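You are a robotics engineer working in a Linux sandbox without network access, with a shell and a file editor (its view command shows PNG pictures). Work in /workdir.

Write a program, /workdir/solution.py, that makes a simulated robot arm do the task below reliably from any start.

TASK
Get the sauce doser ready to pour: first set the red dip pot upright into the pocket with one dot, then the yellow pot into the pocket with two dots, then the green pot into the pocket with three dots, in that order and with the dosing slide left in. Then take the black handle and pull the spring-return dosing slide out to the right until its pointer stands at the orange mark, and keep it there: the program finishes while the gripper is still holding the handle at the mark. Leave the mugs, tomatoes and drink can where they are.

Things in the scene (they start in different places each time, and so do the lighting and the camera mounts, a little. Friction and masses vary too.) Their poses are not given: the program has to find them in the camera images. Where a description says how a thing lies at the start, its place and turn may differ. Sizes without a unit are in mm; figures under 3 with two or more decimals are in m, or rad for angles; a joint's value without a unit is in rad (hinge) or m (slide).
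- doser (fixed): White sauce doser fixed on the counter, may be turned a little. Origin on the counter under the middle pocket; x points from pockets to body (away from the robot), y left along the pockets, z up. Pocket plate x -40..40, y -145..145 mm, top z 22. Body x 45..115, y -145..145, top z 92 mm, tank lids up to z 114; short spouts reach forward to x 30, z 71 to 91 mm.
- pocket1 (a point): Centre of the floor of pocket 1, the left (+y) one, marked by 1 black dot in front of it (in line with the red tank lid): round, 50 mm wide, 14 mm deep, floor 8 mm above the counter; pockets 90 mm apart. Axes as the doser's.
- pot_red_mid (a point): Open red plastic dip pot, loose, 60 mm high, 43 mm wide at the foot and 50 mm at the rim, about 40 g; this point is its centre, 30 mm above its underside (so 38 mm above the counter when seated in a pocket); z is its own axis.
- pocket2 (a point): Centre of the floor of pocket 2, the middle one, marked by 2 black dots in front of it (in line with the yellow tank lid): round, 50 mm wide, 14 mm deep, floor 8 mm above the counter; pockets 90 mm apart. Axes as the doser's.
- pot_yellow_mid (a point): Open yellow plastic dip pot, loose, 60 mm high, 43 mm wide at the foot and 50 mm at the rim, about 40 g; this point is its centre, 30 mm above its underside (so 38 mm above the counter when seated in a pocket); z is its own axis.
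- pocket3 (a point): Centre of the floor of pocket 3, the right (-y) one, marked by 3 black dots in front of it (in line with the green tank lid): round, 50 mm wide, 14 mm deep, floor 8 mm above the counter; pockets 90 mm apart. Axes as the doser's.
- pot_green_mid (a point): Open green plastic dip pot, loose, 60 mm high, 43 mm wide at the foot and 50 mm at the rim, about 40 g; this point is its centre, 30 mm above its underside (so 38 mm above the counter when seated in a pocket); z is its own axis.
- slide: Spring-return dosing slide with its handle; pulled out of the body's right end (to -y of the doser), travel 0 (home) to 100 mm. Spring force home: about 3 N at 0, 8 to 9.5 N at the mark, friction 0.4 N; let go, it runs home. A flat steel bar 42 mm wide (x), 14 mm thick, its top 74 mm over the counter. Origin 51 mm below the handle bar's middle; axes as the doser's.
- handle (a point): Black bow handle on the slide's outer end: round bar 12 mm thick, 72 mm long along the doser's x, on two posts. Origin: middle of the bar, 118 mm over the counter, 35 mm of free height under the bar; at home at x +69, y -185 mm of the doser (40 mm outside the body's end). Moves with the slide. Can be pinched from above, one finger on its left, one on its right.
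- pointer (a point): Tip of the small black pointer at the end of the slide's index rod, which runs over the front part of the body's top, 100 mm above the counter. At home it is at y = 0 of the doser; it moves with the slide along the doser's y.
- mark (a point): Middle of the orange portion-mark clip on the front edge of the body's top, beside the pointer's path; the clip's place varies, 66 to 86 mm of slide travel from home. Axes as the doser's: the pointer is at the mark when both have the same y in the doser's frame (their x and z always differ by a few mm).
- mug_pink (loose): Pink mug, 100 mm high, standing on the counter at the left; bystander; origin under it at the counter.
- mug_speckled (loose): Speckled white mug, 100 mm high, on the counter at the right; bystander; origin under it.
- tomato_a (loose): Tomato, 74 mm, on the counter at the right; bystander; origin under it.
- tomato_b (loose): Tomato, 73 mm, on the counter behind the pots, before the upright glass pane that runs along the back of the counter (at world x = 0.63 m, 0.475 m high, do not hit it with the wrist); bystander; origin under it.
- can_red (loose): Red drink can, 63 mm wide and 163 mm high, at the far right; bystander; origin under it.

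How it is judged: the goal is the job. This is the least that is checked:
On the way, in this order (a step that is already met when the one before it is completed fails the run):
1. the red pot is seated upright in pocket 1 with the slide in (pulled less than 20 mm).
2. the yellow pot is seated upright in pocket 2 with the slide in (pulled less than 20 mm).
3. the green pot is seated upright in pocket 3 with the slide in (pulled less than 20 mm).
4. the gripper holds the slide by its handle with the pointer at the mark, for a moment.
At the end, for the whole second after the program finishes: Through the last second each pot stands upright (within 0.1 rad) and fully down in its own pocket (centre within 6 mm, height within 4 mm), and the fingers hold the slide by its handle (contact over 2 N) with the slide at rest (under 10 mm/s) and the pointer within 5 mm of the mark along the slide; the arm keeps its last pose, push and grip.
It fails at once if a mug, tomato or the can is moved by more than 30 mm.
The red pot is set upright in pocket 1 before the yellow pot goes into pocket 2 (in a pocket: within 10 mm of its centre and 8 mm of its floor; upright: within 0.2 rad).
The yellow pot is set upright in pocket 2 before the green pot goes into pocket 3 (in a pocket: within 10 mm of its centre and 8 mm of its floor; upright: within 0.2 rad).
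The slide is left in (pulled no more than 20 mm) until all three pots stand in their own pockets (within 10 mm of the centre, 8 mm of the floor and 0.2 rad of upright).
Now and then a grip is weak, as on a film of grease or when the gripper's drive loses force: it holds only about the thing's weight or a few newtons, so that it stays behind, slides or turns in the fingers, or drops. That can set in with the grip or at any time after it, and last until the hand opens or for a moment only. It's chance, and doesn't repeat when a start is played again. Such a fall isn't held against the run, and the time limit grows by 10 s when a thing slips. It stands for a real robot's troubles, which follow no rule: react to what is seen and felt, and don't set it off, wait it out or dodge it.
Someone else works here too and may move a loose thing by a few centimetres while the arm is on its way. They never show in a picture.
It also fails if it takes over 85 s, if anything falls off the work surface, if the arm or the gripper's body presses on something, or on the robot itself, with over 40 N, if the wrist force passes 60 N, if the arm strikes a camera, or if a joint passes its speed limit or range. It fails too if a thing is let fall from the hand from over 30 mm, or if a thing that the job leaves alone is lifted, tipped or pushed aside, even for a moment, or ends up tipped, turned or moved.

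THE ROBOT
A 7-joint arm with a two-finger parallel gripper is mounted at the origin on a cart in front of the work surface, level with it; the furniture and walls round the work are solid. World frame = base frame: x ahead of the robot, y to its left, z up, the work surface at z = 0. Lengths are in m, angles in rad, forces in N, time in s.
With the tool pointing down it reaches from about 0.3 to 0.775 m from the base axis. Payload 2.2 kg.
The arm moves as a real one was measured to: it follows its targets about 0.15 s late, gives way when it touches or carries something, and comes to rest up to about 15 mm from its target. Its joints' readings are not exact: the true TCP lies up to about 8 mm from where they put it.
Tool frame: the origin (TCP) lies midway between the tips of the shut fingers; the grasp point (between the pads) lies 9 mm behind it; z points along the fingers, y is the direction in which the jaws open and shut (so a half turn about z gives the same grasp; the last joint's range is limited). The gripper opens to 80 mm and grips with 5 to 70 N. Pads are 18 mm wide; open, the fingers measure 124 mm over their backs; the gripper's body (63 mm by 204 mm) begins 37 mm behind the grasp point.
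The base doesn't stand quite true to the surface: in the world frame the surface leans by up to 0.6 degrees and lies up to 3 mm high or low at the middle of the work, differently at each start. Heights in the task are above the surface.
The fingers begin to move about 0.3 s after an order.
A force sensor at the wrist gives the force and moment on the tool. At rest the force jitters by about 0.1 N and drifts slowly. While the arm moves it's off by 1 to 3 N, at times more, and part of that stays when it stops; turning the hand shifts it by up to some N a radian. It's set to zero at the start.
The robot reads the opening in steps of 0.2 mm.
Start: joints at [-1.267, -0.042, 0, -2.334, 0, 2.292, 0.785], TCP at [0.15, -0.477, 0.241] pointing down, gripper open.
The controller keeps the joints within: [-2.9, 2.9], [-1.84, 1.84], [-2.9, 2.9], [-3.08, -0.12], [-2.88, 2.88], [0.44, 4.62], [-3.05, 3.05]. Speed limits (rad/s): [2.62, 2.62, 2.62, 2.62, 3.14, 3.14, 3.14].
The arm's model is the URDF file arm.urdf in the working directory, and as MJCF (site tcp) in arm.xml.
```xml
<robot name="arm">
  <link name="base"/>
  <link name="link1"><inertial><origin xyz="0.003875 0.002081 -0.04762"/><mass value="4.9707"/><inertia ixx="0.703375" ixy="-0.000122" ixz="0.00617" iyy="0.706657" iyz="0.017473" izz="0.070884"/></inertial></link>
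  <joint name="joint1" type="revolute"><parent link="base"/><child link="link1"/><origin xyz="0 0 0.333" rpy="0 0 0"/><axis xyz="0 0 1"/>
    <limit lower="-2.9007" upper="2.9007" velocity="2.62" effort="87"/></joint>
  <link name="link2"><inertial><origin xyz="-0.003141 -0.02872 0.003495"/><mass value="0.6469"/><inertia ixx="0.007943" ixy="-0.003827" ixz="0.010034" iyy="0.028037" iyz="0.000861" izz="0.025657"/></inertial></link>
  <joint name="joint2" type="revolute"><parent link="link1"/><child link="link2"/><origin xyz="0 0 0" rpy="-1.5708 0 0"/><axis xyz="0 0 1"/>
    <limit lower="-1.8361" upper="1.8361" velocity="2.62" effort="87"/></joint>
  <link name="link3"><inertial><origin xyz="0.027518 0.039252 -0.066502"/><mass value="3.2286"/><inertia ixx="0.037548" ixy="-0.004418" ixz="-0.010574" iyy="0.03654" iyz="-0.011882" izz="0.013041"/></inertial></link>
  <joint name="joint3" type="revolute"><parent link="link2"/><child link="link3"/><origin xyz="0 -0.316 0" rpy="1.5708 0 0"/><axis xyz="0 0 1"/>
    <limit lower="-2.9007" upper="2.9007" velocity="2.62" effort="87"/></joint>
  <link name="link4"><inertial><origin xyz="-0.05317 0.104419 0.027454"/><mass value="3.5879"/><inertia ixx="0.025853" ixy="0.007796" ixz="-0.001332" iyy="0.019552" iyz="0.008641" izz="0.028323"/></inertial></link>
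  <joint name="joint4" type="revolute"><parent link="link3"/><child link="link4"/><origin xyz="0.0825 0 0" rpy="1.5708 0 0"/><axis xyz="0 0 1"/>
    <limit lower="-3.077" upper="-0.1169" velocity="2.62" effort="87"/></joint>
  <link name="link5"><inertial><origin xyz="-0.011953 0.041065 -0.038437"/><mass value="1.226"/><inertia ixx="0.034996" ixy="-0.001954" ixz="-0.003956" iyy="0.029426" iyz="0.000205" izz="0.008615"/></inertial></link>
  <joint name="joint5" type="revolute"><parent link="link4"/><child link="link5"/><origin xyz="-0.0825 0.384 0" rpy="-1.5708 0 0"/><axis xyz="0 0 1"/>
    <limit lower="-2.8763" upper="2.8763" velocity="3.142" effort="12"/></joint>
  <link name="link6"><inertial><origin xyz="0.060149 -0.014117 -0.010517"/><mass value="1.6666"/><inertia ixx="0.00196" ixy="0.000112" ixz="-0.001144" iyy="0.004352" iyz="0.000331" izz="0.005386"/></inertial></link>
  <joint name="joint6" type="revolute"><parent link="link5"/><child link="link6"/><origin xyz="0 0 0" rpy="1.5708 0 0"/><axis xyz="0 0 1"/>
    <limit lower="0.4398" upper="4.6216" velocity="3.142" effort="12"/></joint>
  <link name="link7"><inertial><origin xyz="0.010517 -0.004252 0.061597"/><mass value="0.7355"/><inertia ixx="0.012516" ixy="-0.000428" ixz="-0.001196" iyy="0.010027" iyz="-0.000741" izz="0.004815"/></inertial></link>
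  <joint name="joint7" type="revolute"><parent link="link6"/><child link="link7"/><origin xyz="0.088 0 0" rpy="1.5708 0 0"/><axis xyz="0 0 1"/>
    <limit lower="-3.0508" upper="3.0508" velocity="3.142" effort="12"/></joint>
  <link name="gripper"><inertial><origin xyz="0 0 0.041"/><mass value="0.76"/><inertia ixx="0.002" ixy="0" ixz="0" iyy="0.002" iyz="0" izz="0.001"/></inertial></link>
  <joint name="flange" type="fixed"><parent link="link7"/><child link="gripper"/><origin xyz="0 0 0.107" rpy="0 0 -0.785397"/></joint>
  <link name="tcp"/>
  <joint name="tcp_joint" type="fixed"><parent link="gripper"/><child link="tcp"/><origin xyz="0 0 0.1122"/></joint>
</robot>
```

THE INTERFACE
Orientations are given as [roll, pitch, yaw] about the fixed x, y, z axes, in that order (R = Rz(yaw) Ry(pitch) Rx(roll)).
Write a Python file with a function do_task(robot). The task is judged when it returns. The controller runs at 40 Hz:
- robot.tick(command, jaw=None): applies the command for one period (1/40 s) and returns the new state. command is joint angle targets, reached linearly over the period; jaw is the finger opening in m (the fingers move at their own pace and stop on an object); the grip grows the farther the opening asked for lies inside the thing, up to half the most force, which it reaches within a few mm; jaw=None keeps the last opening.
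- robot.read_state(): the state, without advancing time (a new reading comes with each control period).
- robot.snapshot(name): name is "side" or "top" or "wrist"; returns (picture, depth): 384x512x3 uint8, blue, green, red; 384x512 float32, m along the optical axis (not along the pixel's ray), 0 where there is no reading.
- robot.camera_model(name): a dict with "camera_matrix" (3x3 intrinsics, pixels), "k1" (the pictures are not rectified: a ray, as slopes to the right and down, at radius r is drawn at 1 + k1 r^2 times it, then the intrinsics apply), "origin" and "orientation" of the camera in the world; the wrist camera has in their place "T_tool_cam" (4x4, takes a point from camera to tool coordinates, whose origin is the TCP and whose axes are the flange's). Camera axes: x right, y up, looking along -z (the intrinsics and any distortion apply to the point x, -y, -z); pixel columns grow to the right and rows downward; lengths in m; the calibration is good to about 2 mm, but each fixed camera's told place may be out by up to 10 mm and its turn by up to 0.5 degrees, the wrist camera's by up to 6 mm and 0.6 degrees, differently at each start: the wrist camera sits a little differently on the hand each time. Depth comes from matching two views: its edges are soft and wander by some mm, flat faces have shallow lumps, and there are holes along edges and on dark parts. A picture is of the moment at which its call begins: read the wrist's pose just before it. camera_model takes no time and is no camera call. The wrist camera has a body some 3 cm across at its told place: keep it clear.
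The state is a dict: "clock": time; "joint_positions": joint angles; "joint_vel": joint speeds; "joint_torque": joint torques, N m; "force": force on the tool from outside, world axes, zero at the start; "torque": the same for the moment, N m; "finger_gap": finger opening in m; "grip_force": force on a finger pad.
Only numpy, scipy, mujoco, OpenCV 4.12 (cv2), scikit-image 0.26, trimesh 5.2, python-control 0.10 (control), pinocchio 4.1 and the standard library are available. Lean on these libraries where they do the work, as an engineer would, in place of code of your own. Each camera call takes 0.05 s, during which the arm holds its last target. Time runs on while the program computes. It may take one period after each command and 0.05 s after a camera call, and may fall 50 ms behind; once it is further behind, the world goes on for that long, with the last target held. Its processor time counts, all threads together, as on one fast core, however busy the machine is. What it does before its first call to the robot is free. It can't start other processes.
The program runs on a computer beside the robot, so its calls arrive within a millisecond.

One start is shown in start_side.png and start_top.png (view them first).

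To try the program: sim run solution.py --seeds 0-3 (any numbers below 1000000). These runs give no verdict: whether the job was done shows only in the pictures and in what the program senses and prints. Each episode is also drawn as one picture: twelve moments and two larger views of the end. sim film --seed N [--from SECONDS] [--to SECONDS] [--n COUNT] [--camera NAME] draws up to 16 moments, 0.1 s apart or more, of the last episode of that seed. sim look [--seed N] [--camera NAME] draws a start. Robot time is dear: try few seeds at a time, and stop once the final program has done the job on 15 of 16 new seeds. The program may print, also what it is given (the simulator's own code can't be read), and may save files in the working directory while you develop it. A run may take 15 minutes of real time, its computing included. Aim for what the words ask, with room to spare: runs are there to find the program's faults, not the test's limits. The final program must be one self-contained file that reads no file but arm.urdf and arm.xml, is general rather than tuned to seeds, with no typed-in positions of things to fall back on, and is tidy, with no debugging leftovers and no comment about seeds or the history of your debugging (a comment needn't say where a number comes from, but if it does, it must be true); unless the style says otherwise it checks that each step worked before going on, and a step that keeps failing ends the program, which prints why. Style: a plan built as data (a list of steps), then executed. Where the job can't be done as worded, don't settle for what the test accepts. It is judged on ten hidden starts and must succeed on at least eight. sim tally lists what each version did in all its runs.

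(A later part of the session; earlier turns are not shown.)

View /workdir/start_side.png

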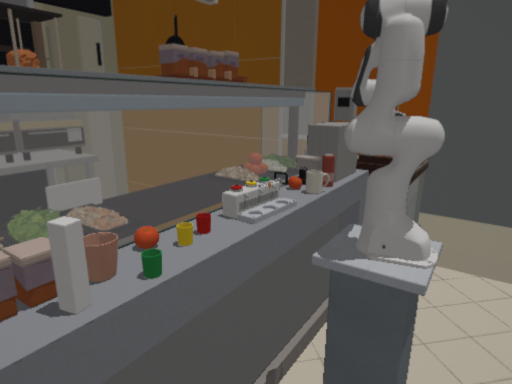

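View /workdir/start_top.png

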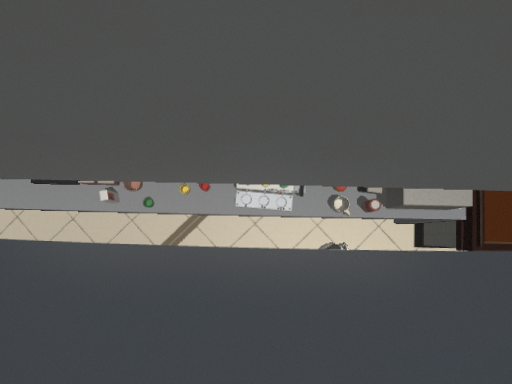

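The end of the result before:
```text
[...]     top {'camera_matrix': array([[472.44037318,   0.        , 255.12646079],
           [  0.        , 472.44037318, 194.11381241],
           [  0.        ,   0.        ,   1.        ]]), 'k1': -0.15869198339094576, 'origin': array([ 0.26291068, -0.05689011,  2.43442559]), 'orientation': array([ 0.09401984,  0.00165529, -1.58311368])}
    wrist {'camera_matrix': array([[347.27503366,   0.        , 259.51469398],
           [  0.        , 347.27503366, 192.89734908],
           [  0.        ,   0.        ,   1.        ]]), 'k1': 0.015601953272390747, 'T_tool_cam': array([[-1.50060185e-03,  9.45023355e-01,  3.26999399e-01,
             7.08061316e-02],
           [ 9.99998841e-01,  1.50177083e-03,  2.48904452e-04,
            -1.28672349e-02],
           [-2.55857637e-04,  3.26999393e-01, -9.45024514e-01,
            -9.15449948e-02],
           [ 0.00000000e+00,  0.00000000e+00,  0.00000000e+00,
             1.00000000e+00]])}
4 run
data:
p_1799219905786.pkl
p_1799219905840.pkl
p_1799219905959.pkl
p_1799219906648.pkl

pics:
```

```bash
cd /workdir; cat > v.py <<'E'
import numpy as np, pickle, glob, cv2
from scipy.spatial.transform import Rotation as Rot
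def cloud(dep,cm,T):
    K=cm['camera_matrix'];v,u=np.mgrid[:384,:512]
    xd=(u-K[0,2])/K[0,0];yd=(v-K[1,2])/K[1,1];x,y=xd.copy(),yd.copy()
    for _ in range(10):
        f=1+cm['k1']*(x*x+y*y);x=xd/f;y=yd/f
    P=np.stack([x*dep,-y*dep,-dep],-1)
    return P@T[:3,:3].T+T[:3,3]
def TT(cm):
    T=np.eye(4);T[:3,:3]=Rot.from_euler('xyz',cm['orientation']).as_matrix();T[:3,3]=cm['origin'];return T
if __name__=='__main__':
    rows=[];r2=[]
    for f in sorted(glob.glob('data/p_*')):
        d=pickle.load(open(f,'rb'))
        (im,dep),cm=d['side'];P=cloud(dep,cm,TT(cm))
        o=np.zeros((300,900,3),np.uint8)
        m=(dep>0)&(P[...,2]>-.03)&(P[...,2]<.3)
        idx=np.argsort(P[m][:,2])
        for p,c in zip(P[m][idx],im[m][idx]):
            cv2.circle(o,(int(450-p[1]*500),int(300-(p[0]-.2)*500)),1,c.tolist(),-1)
        for x in np.arange(.3,.8,.1): cv2.line(o,(0,int(300-(x-.2)*500)),(10,int(300-(x-.2)*500)),(0,255,255))
        for y in np.arange(-.8,.81,.1): cv2.putText(o,'%.1f'%y,(int(440-y*500),295),0,.35,(0,255,255))
        rows.append(o)
        r2.append(np.vstack([cv2.resize(im[130:330,0:400],None,fx=2,fy=2),cv2.resize(d['top'][0][0][150:250,50:450],None,fx=2,fy=2)]))
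    cv2.imwrite('a.png',np.vstack(rows));cv2.imwrite('b.png',np.vstack([np.hstack(r2[:2]),np.hstack(r2[2:])]))
    cv2.imwrite('c.png',np.hstack([d['wrist'][0][0],cv2.applyColorMap(np.clip(d['side'][0][1]*100,0,255).astype(np.uint8),2)]))
E
python3 v.py
```

View /workdir/a.png

View /workdir/b.png

View /workdir/c.png

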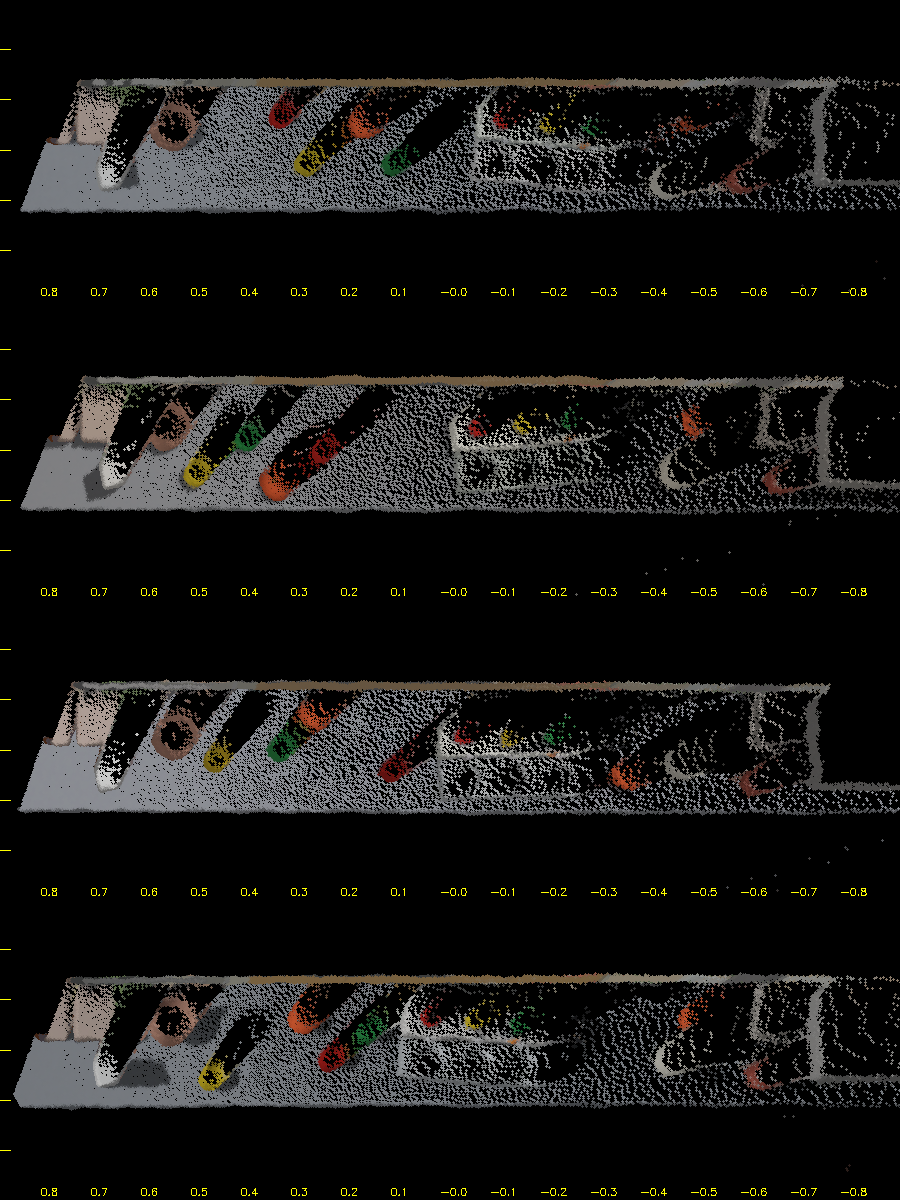

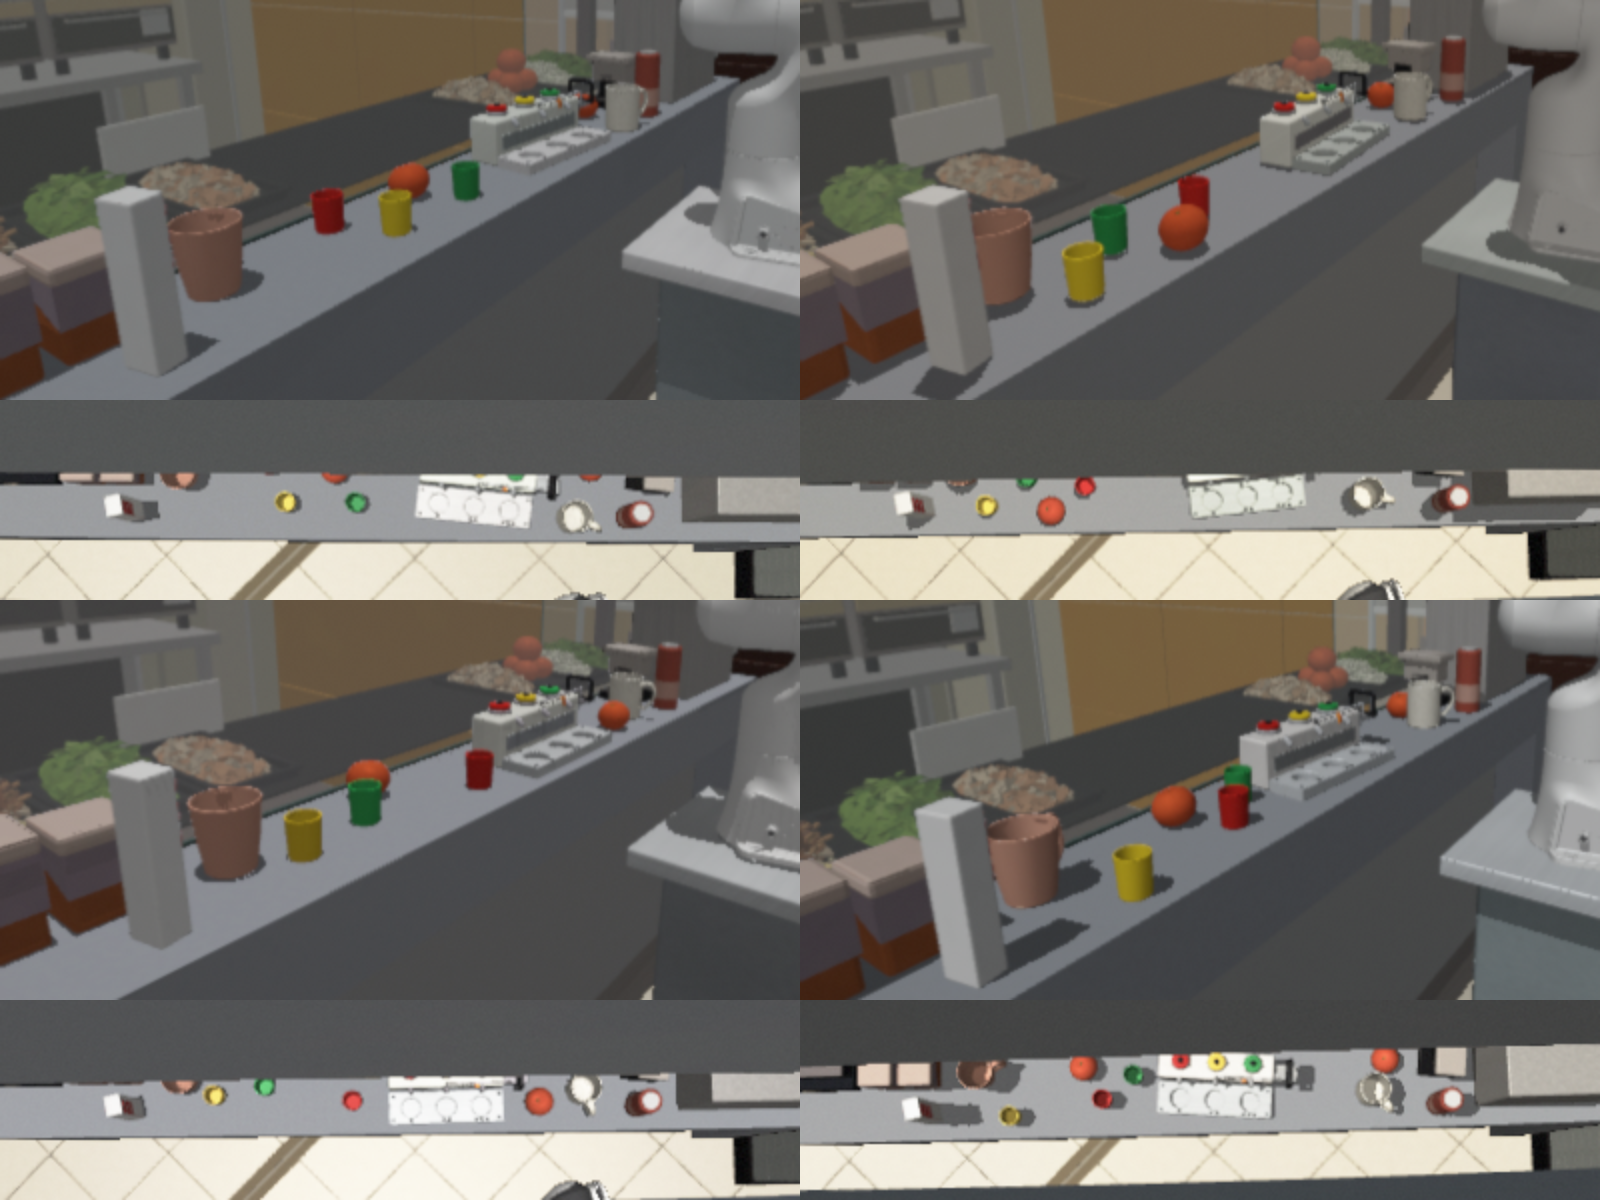

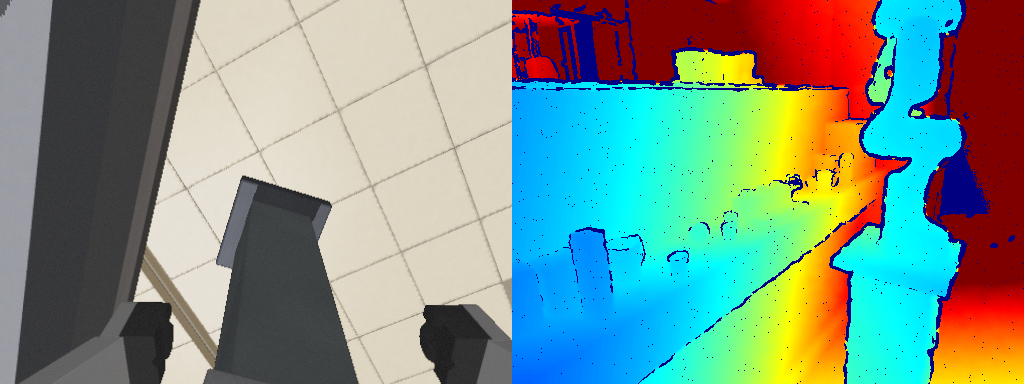

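```bash
cd /workdir; cat > v2.py <<'E'
from v import *
o=np.zeros((900,900,3),np.uint8)
for f in sorted(glob.glob('data/p_*'))[:2]:
  d=pickle.load(open(f,'rb'))
  for n in('side','top'):
    (im,dep),cm=d[n];P=cloud(dep,cm,TT(cm))
    m=(dep>0)&(abs(P[...,1])<.7)
    for p,c in zip(P[m],im[m]):
        cv2.circle(o,(int(p[0]*800),int(800-p[2]*800)),0,(255,255,255) if n=='side' else (0,200,255),-1)
for x in np.arange(0,1.1,.1):
    cv2.putText(o,'%.1f'%x,(int(x*800),890),0,.4,(0,255,0));cv2.putText(o,'%.1f'%x,(0,int(800-x*800)),0,.4,(0,255,0))
cv2.imwrite('a.png',o)
E
python3 v2.py
```

View /workdir/a.png

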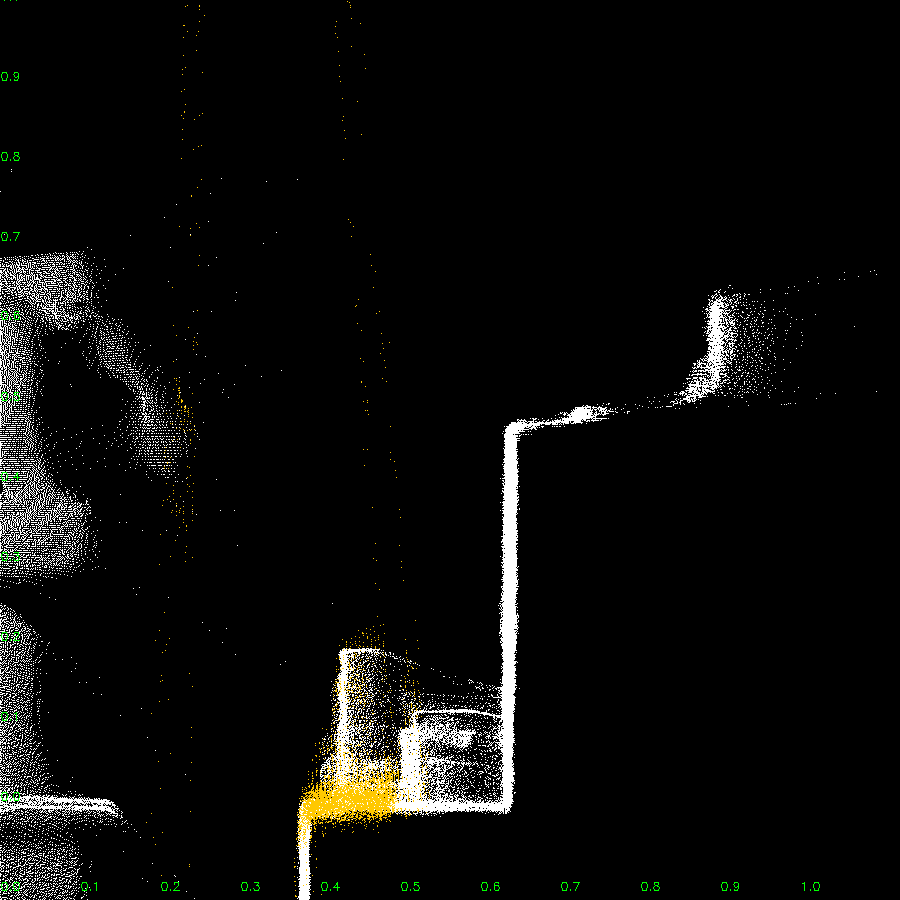

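```bash
cd /workdir; cat > probe2.py <<'E'
import numpy as np, pickle, time, mujoco
from scipy.spatial.transform import Rotation as Rot
M=mujoco.MjModel.from_xml_path('arm.xml');D=mujoco.MjData(M)
LO=np.array([-2.9,-1.84,-2.9,-3.08,-2.88,.44,-3.05])+.06;HI=np.array([2.9,1.84,2.9,-.12,2.88,4.62,3.05])-.06
def fk(q):
    D.qpos[:]=q;mujoco.mj_kinematics(M,D);T=np.eye(4);T[:3,:3]=D.site_xmat[0].reshape(3,3);T[:3,3]=D.site_xpos[0];return T
def ik(p,R,q,n=60):
    q=q.copy();J=np.zeros((6,7))
    for _ in range(n):
        T=fk(q);mujoco.mj_comPos(M,D);mujoco.mj_jacSite(M,D,J[:3],J[3:],0)
        e=np.r_[p-T[:3,3],Rot.from_matrix(R@T[:3,:3].T).as_rotvec()]
        Ji=J.T@np.linalg.inv(J@J.T+1e-5*np.eye(6));z=np.zeros(7);z[2]=-.2*q[2]
        q=np.clip(q+np.clip(Ji@e+z-Ji@J@z,-.3,.3),LO,HI)
    return q
def RR(yaw,tilt): return (Rot.from_euler('z',yaw)*Rot.from_euler('y',np.pi-tilt)).as_matrix()
def do_task(robot):
    s=robot.read_state();q=s['joint_positions'].copy();log=[];shots=[]
    def snap(n='wrist'):
        s=robot.read_state();shots.append((n,robot.snapshot(n),robot.camera_model(n),s,fk(s['joint_positions'])))
    def go(q1,T,jaw=None,hold=30):
        nonlocal q
        N=int(T*40)
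        for i in range(N+hold):
            a=min(1,(i+1)/N);a=a**3*(10-15*a+6*a*a);c=q+(q1-q)*a
            log.append((c,robot.tick(c,jaw)))
        q=q1;print(np.round(q,2),np.round((fk(log[-1][1]['joint_positions'])-fk(q))[:3,3]*1000,1),log[-1][1]['force'].round(1))
    snap('side');snap()
    seed=np.array([0,0,0,-2.2,0,2.2,-2.3])
    for p,t,T,j in [((.42,-.2,.30),.2,2.6,.08),((.42,.05,.30),.2,1,.08),((.42,.33,.30),.2,1,.08),((.45,.25,.16),.2,1,.08),((.44,-.1,.17),.2,1.4,.05),((.46,-.2,.2),.2,1,.02),((.52,-.33,.21),.2,1,.0)]:
        seed=ik(np.array(p),RR(0,t),seed);go(seed,T,j);snap()
    pickle.dump((shots,log),open('data/q_%d.pkl'%(time.time()*1000),'wb'))
E
sim run probe2.py --seeds 2-3
cat > v3.py <<'E'
from v import *
for k,f in enumerate(sorted(glob.glob('data/q_*'))):
    sh,log=pickle.load(open(f,'rb'))
    ims=[s[1][0] for s in sh[1:]]+[cv2.applyColorMap(np.clip(sh[6][1][1]*700,0,255).astype(np.uint8),2)]
    cv2.imwrite('q%d.png'%k,np.vstack([np.hstack(ims[i:i+3]) for i in (0,3,6)]))
E
python3 v3.py
```

View /workdir/q0.png

View /workdir/q1.png

```text
seed 2: ran (16.0 s)
  peaks (forces smoothed over 0.04 s; joint_speed as a share of its limit): {'wrist_N': 2.83, 'joint_speed': 0.67}; upsets: ['pot_red was moved 19 mm at 7.9 s']
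  printed:
    [-0.47 -0.31 -0.   -2.51  0.13  2.37 -2.91] [ 0.1 -1.9 -4.3] [-0.4 -0.4 -0.3]
    [ 0.12 -0.46  0.   -2.65 -0.03  2.39 -2.21] [-0.6 -0.4 -3. ] [-0.1 -0.1 -0.1]
    [ 0.7  -0.1   0.   -2.28 -0.18  2.33 -1.55] [ 1.1  2.6 -6. ] [-0.6 -0.2 -0.2]
    [ 0.51  0.1  -0.   -2.47 -0.25  2.73 -1.63] [-0.3  0.1 -5.7] [-0.5 -0.2 -0.1]
    [-0.22 -0.09 -0.   -2.69  0.13  2.79 -2.69] [ 0.8  0.  -5.7] [-0.4 -0.4 -0.2]
    [-0.42 -0.03 -0.   -2.5   0.17  2.65 -2.92] [-1.8 -0.8 -3.4] [-0.4 -0.3  0.1]
    [-0.67  0.25  0.09 -2.08  0.15  2.5  -2.99] [ 0.3 -0.3 -4.9] [-0.2 -0.2 -0.1]
seed 3: ran (16.0 s)
  peaks (forces smoothed over 0.04 s; joint_speed as a share of its limit): {'wrist_N': 2.83, 'joint_speed': 0.67}; upsets: ['pot_red was moved 25 mm at 7.7 s']
  printed:
    [-0.47 -0.31 -0.   -2.51  0.13  2.37 -2.91] [ 0.1 -1.9 -4.3] [ 0.1 -0.9 -0.5]
    [ 0.12 -0.46  0.   -2.65 -0.03  2.39 -2.21] [-0.6 -0.4 -3. ] [-0.4 -0.1 -0.3]
    [ 0.7  -0.1   0.   -2.28 -0.18  2.33 -1.55] [ 1.1  2.6 -6. ] [-0.2 -0.1 -0. ]
    [ 0.51  0.1  -0.   -2.47 -0.25  2.73 -1.63] [-0.3  0.1 -5.7] [-0.1 -0.7 -0.6]
    [-0.22 -0.09 -0.   -2.69  0.13  2.79 -2.69] [ 0.8  0.1 -5.7] [-0.2 -0.4 -0.4]
    [-0.42 -0.03 -0.   -2.5   0.17  2.65 -2.92] [-1.8 -0.8 -3.4] [-0.2 -0.6 -0.4]
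    [-0.67  0.25  0.09 -2.08  0.15  2.5  -2.99] [ 0.3 -0.3 -4.9] [-0.2 -0.4 -0.4]
seed 2 drawn, picture: /workdir/pics/film_6_2.png
seed 3 drawn, picture: /workdir/pics/film_6_3.png
2 run
```

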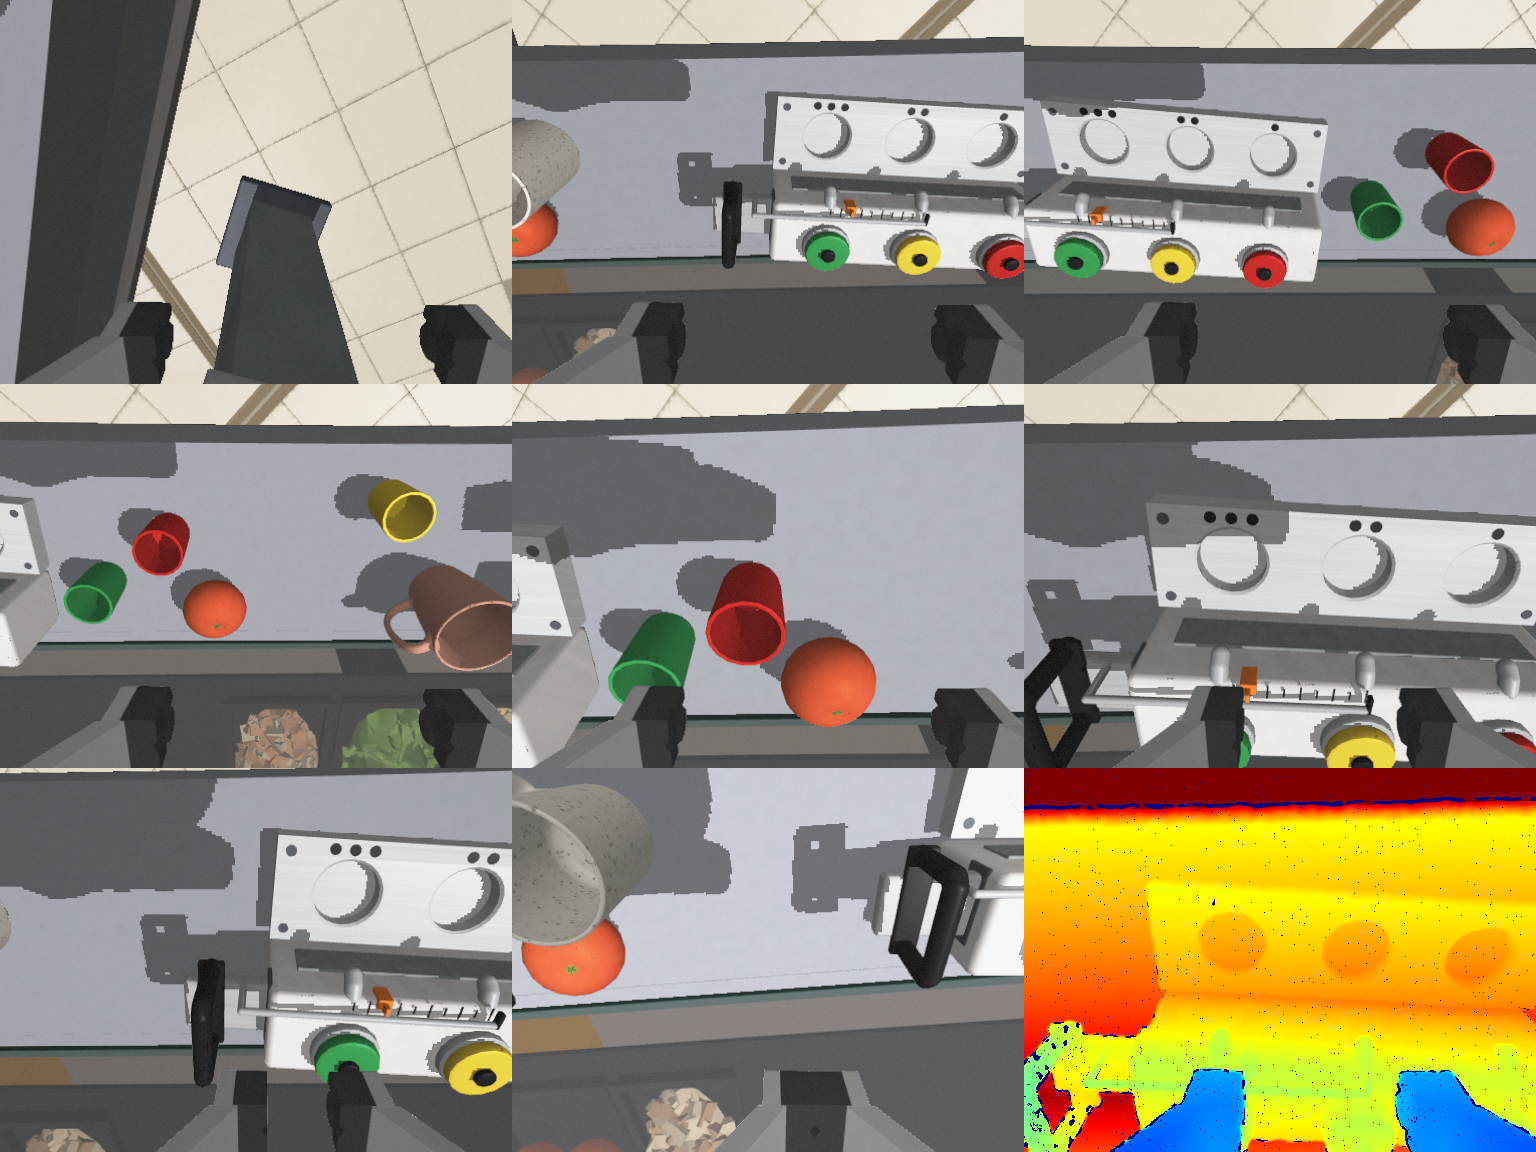

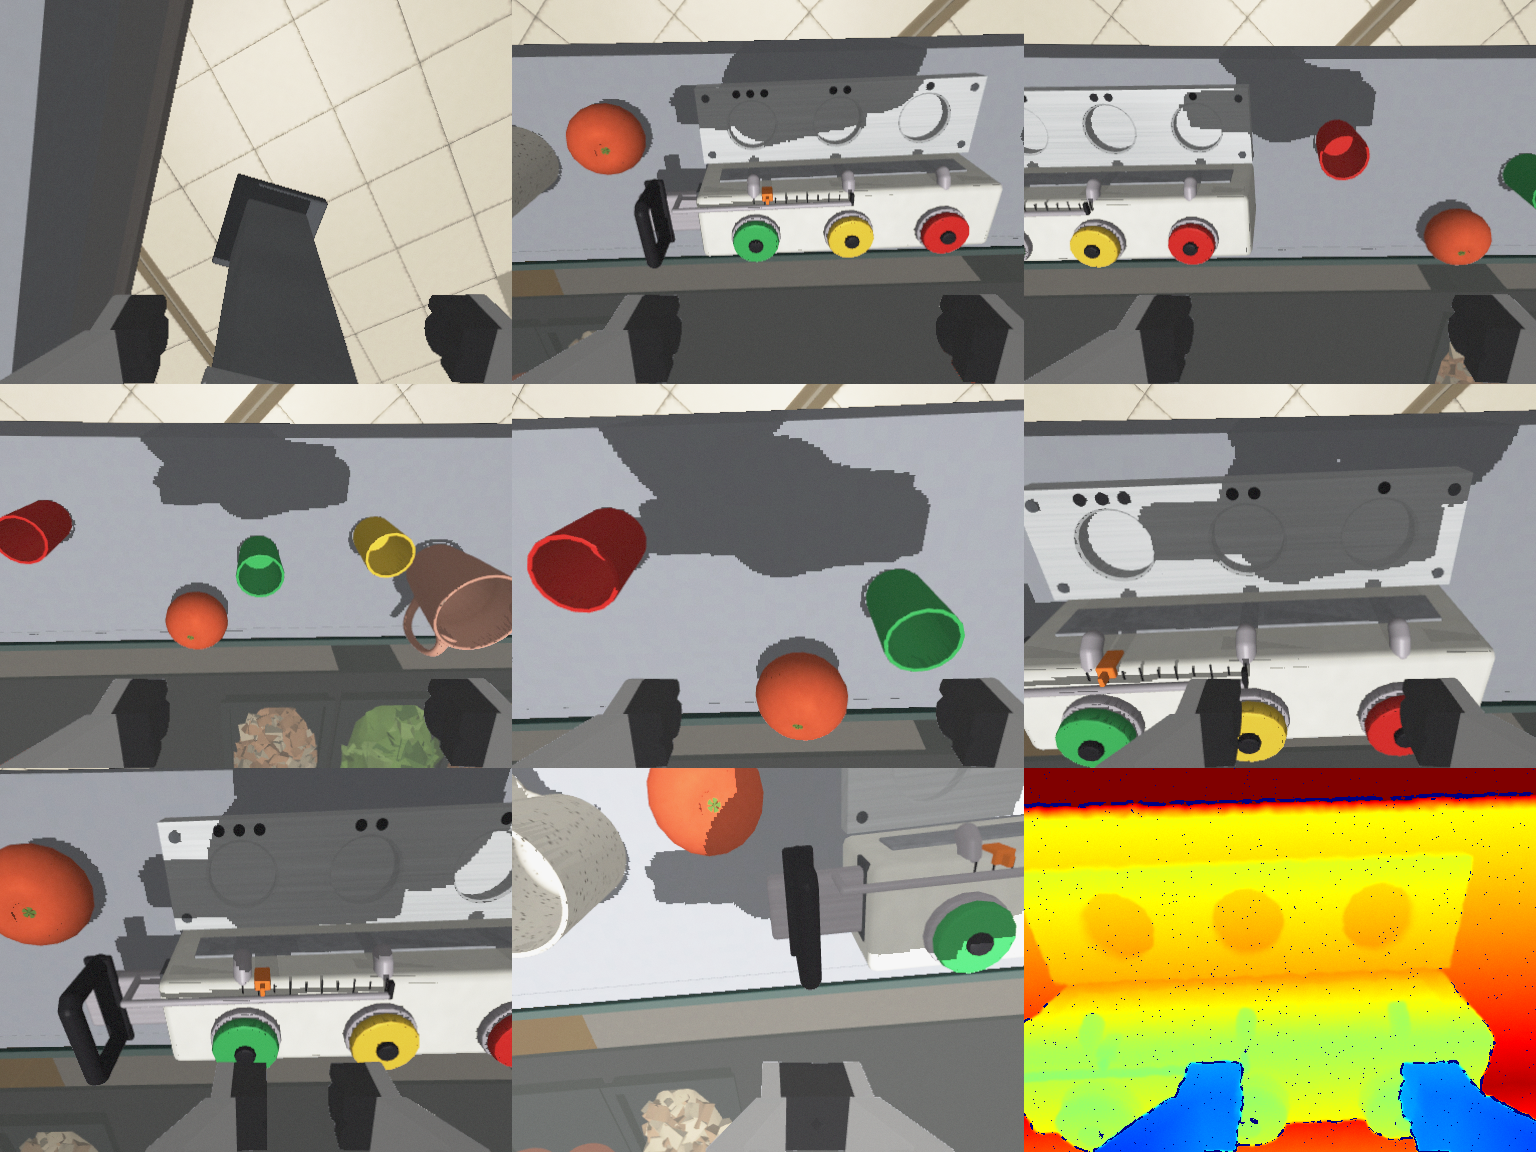

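```bash
cd /workdir; cat > v4.py <<'E'
from v import *
import probe2 as p2
Q=[pickle.load(open(f,'rb')) for f in sorted(glob.glob('data/q_*'))]
sh,log=Q[0]
c=np.array([p2.fk(l[0])[:3,3] for l in log]);m=np.array([p2.fk(l[1]['joint_positions'])[:3,3] for l in log])
for i in range(268,415,4): print(i,(c[i]*1000).round(1),((m[i]-c[i])*1000).round(1),((m[i]-c[i-6])*1000).round(1),log[i][1]['force'].round(1),log[i][1]['finger_gap'])
rows=[]
for f in sorted(glob.glob('data/p_*')):
    d=pickle.load(open(f,'rb'));(im,dep),cm=d['wrist']
    rows.append(cv2.resize(np.clip(im[280:,60:].astype(int)*2,0,255).astype(np.uint8),None,fx=3,fy=3,interpolation=cv2.INTER_NEAREST))
    P=cloud(dep,cm,cm['T_tool_cam'])*1000
    print([P[v,u].round(1) for v,u in((315,145),(340,135),(370,135),(320,455),(350,465),(375,465))])
cv2.imwrite('a.png',np.vstack(rows))
rows=[]
for sh,log in Q:
    for s in sh[2:]:
        P=cloud(s[1][1],s[2],s[4]@s[2]['T_tool_cam']);k=(abs(P[...,2])<.012)&(P[...,0]>.39)&(P[...,0]<.61)&(s[1][1]>0)
        A=np.c_[P[k][:,:2]-P[k][:,:2].mean(0),np.ones(k.sum())];co=np.linalg.lstsq(A,P[k][:,2],rcond=None)[0];print(co.round(4),np.median(abs(A@co-P[k][:,2])).round(4))
    rows.append(np.hstack([cv2.resize(sh[6][1][0][80:350,:],None,fx=2,fy=2,interpolation=cv2.INTER_CUBIC),cv2.resize(sh[7][1][0][114:384,200:512],None,fx=2,fy=2,interpolation=cv2.INTER_CUBIC)]))
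cv2.imwrite('b.png',np.vstack(rows))
E
python3 v4.py
```

View /workdir/a.png

View /workdir/b.png

```text
268 [420. 330. 300.] [ 1.   2.6 -6. ] [ 1.   2.6 -6. ] [-0.5 -0.  -0.1] 0.080032
272 [420. 330. 300.] [ 1.   2.6 -6. ] [ 1.   2.6 -6. ] [-0.5  0.  -0.2] 0.080032
276 [420.2 329.7 299.4] [ 0.8  2.8 -5.4] [ 1.1  2.6 -6. ] [-0.5 -0.  -0.2] 0.080032
280 [422.5 327.3 294. ] [-1.4  5.3 -0. ] [ 1.1  2.6 -6. ] [-0.6 -0.2  0. ] 0.080032
284 [427.8 320.9 280.6] [-6.5 11.2 13. ] [ 0.3  3.2 -4. ] [-1.   0.7  0.9] 0.080032
288 [434.9 310.2 259.7] [-12.5  16.9  28.2] [-2.3  2.6 -0.4] [-0.5  0.2  2. ] 0.080032
292 [441.9 296.3 234.2] [-15.7  19.5  38. ] [-5.  -0.2  1.3] [0.2 0.1 2.6] 0.080032
296 [446.9 281.  208.3] [-13.3  20.4  39.2] [-5.  -2.1  0.2] [ 0.6 -0.4  1.5] 0.080032
300 [449.4 267.1 186. ] [-8.6 18.2 32.1] [-4.  -3.3 -3. ] [-1.2  0.9 -1.1] 0.080032
304 [450.1 256.9 170.2] [-4.4 13.2 20.2] [-2.8 -3.7 -6. ] [-0.7 -1.5 -0.5] 0.080032
308 [450.  251.4 162.1] [-2.   6.7  7.5] [-1.9 -3.3 -7.6] [-0.8 -1.1 -0.8] 0.080032
312 [450. 250. 160.] [-1.1  1.1 -2.5] [-1.2 -2.4 -7.8] [-0.9 -0.5 -0.2] 0.080032
316 [450. 250. 160.] [-0.8 -0.8 -6.2] [-0.8 -1.1 -6.6] [-0.5 -0.9 -0.7] 0.080032
320 [450. 250. 160.] [-0.5 -0.1 -5.8] [-0.5 -0.1 -5.8] [-0.7 -0.1  0.1] 0.080032
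324 [450. 250. 160.] [-0.3  0.  -5.7] [-0.3  0.  -5.7] [-0.7 -0.2 -0.1] 0.080032
328 [450. 250. 160.] [-0.3  0.  -5.7] [-0.3  0.  -5.7] [-0.4 -0.3 -0.1] 0.080032
332 [450. 250. 160.] [-0.3  0.1 -5.7] [-0.3  0.1 -5.7] [-0.5 -0.2 -0.2] 0.080032
336 [450. 250. 160.] [-0.3  0.  -5.7] [-0.3  0.  -5.7] [-0.4 -0.2 -0.1] 0.080032
340 [450. 250. 160.] [-0.3  0.1 -5.7] [-0.3  0.1 -5.7] [-0.5 -0.3 -0. ] 0.080032
344 [450. 250. 160.] [-0.3  0.1 -5.7] [-0.3  0.1 -5.7] [-0.5 -0.3 -0.1] 0.080032
348 [450.8 247.8 160.1] [-1.1  2.3 -5.8] [-0.3  0.1 -5.7] [-0.5 -0.3 -0.1] 0.080032
352 [453.9 238.6 160.5] [-4.1 11.4 -6.2] [-0.4  0.4 -5.7] [-0.6 -0.1 -0.2] 0.080032
356 [459.7 219.5 161.2] [-8.1 27.1 -6.9] [-0.3  2.3 -5.9] [-0.6  1.1 -1.3] 0.079212
360 [467.2 189.8 162.4] [-9.4 43.5 -8.2] [ 1.2  3.  -6.7] [-0.3  2.3 -0.1] 0.071504
364 [474.1 150.9 163.8] [-7.  56.  -9.8] [ 3.8  0.9 -7.8] [-0.2  2.9  0.8] 0.061828
368 [478.2 105.6 165.2] [ -0.9  63.4 -10.7] [ 6.4 -2.5 -8.5] [-0.4  0.2 -1.8] 0.052644
372 [477.8  57.7 166.6] [  6.9  65.1 -10.9] [ 8.1 -6.  -8.8] [-0.1 -0.5  0.3] 0.050348000000000004
376 [472.8  11.6 167.8] [ 14.1  61.2 -10.7] [ 8.3 -8.9 -8.8] [ 1.6 -1.5 -0. ] 0.05002
380 [464.5 -28.7 168.7] [ 18.5  52.2 -10.3] [  7.2 -10.6  -8.8] [ 1.4 -2.5 -1.6] 0.05002
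384 [455.2 -60.5 169.4] [19.2 39.8 -9.7] [  5.5 -11.3  -8.6] [-1.2 -3.1  0.1] 0.05002
388 [447.3 -82.6 169.7] [16.1 26.  -8.9] [  3.5 -10.8  -8.3] [-1.  -0.1  1.3] 0.05002
392 [442.2 -95.  169.9] [10.5 12.8 -8.1] [ 1.7 -9.4 -7.7] [-0.4 -2.4 -0.3] 0.05002
396 [440.2 -99.6 170. ] [ 4.7  2.3 -7.1] [ 0.5 -7.4 -7. ] [-1.2 -2.1  0.1] 0.05002
400 [ 440. -100.  170.] [ 0.9 -3.  -6.3] [ 0.  -4.9 -6.3] [-0.4 -1.6 -0.5] 0.05002
404 [ 440. -100.  170.] [ 0.2 -2.3 -5.9] [ 0.1 -2.4 -5.9] [-0.6 -0.5 -0.1] 0.05002
408 [ 440. -100.  170.] [ 0.6 -0.4 -5.8] [ 0.6 -0.4 -5.8] [-0.5  0.1 -0.3] 0.05002
412 [ 440. -100.  170.] [ 0.8  0.  -5.7] [ 0.8  0.  -5.7] [-0.4 -0.5 -0.2] 0.05002
[array([  5.3, -45.7,  -8.8]), array([  6.3, -44.7, -19.7]), array([ -2.5, -45.4, -20.7]), array([  6.5,  40.6, -12.4]), array([  2.5,  40.3, -19.1]), array([ -6. ,  42. , -18.8])]
[array([  4.6, -46. ,  -7.9]), array([  4.1, -45.8, -17.3]), array([ -5.7, -46.8, -17.5]), array([  6.3,  40.8, -12.2]), array([  0.9,  41.6, -17.3]), array([ -6.3,  42.3, -18.5])]
[array([ 10.1, -43.3, -14.9]), array([  6.1, -44.8, -19.5]), array([ -3.8, -46. , -19.4]), array([  9.4,  38.2, -16. ]), array([  3.7,  39.4, -20.3]), array([ -5.8,  41.9, -19. ])]
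[array([  4.5, -46.1,  -7.9]), array([  2.8, -46.4, -15.9]), array([ -7.2, -47.5, -16.1]), array([  4.5,  42.2, -10. ]), array([  0.2,  42.1, -16.7]), array([ -7.5,  43.1, -17.4])]
[0.0017 0.0019 0.0015] 0.0012
[ 0.0119 -0.0092  0.0029] 0.0009
[ 0.021  -0.0005  0.0055] 0.0006
[0.0145 0.0012 0.0035] 0.0005
[0.0312 0.0118 0.002 ] 0.0016
[0.007  0.008  0.0014] 0.001
[-0.012  -0.0062  0.0004] 0.0006
[-0.0005 -0.0173  0.0027] 0.0015
[ 0.0165 -0.0221  0.0005] 0.0007
[ 0.0297 -0.0137  0.0039] 0.0006
[ 0.0231 -0.012   0.0022] 0.0005
[ 0.0203 -0.0242  0.002 ] 0.0023
[0.0295 0.0053 0.0034] 0.0016
[-0.0025 -0.0094  0.0027] 0.001
```

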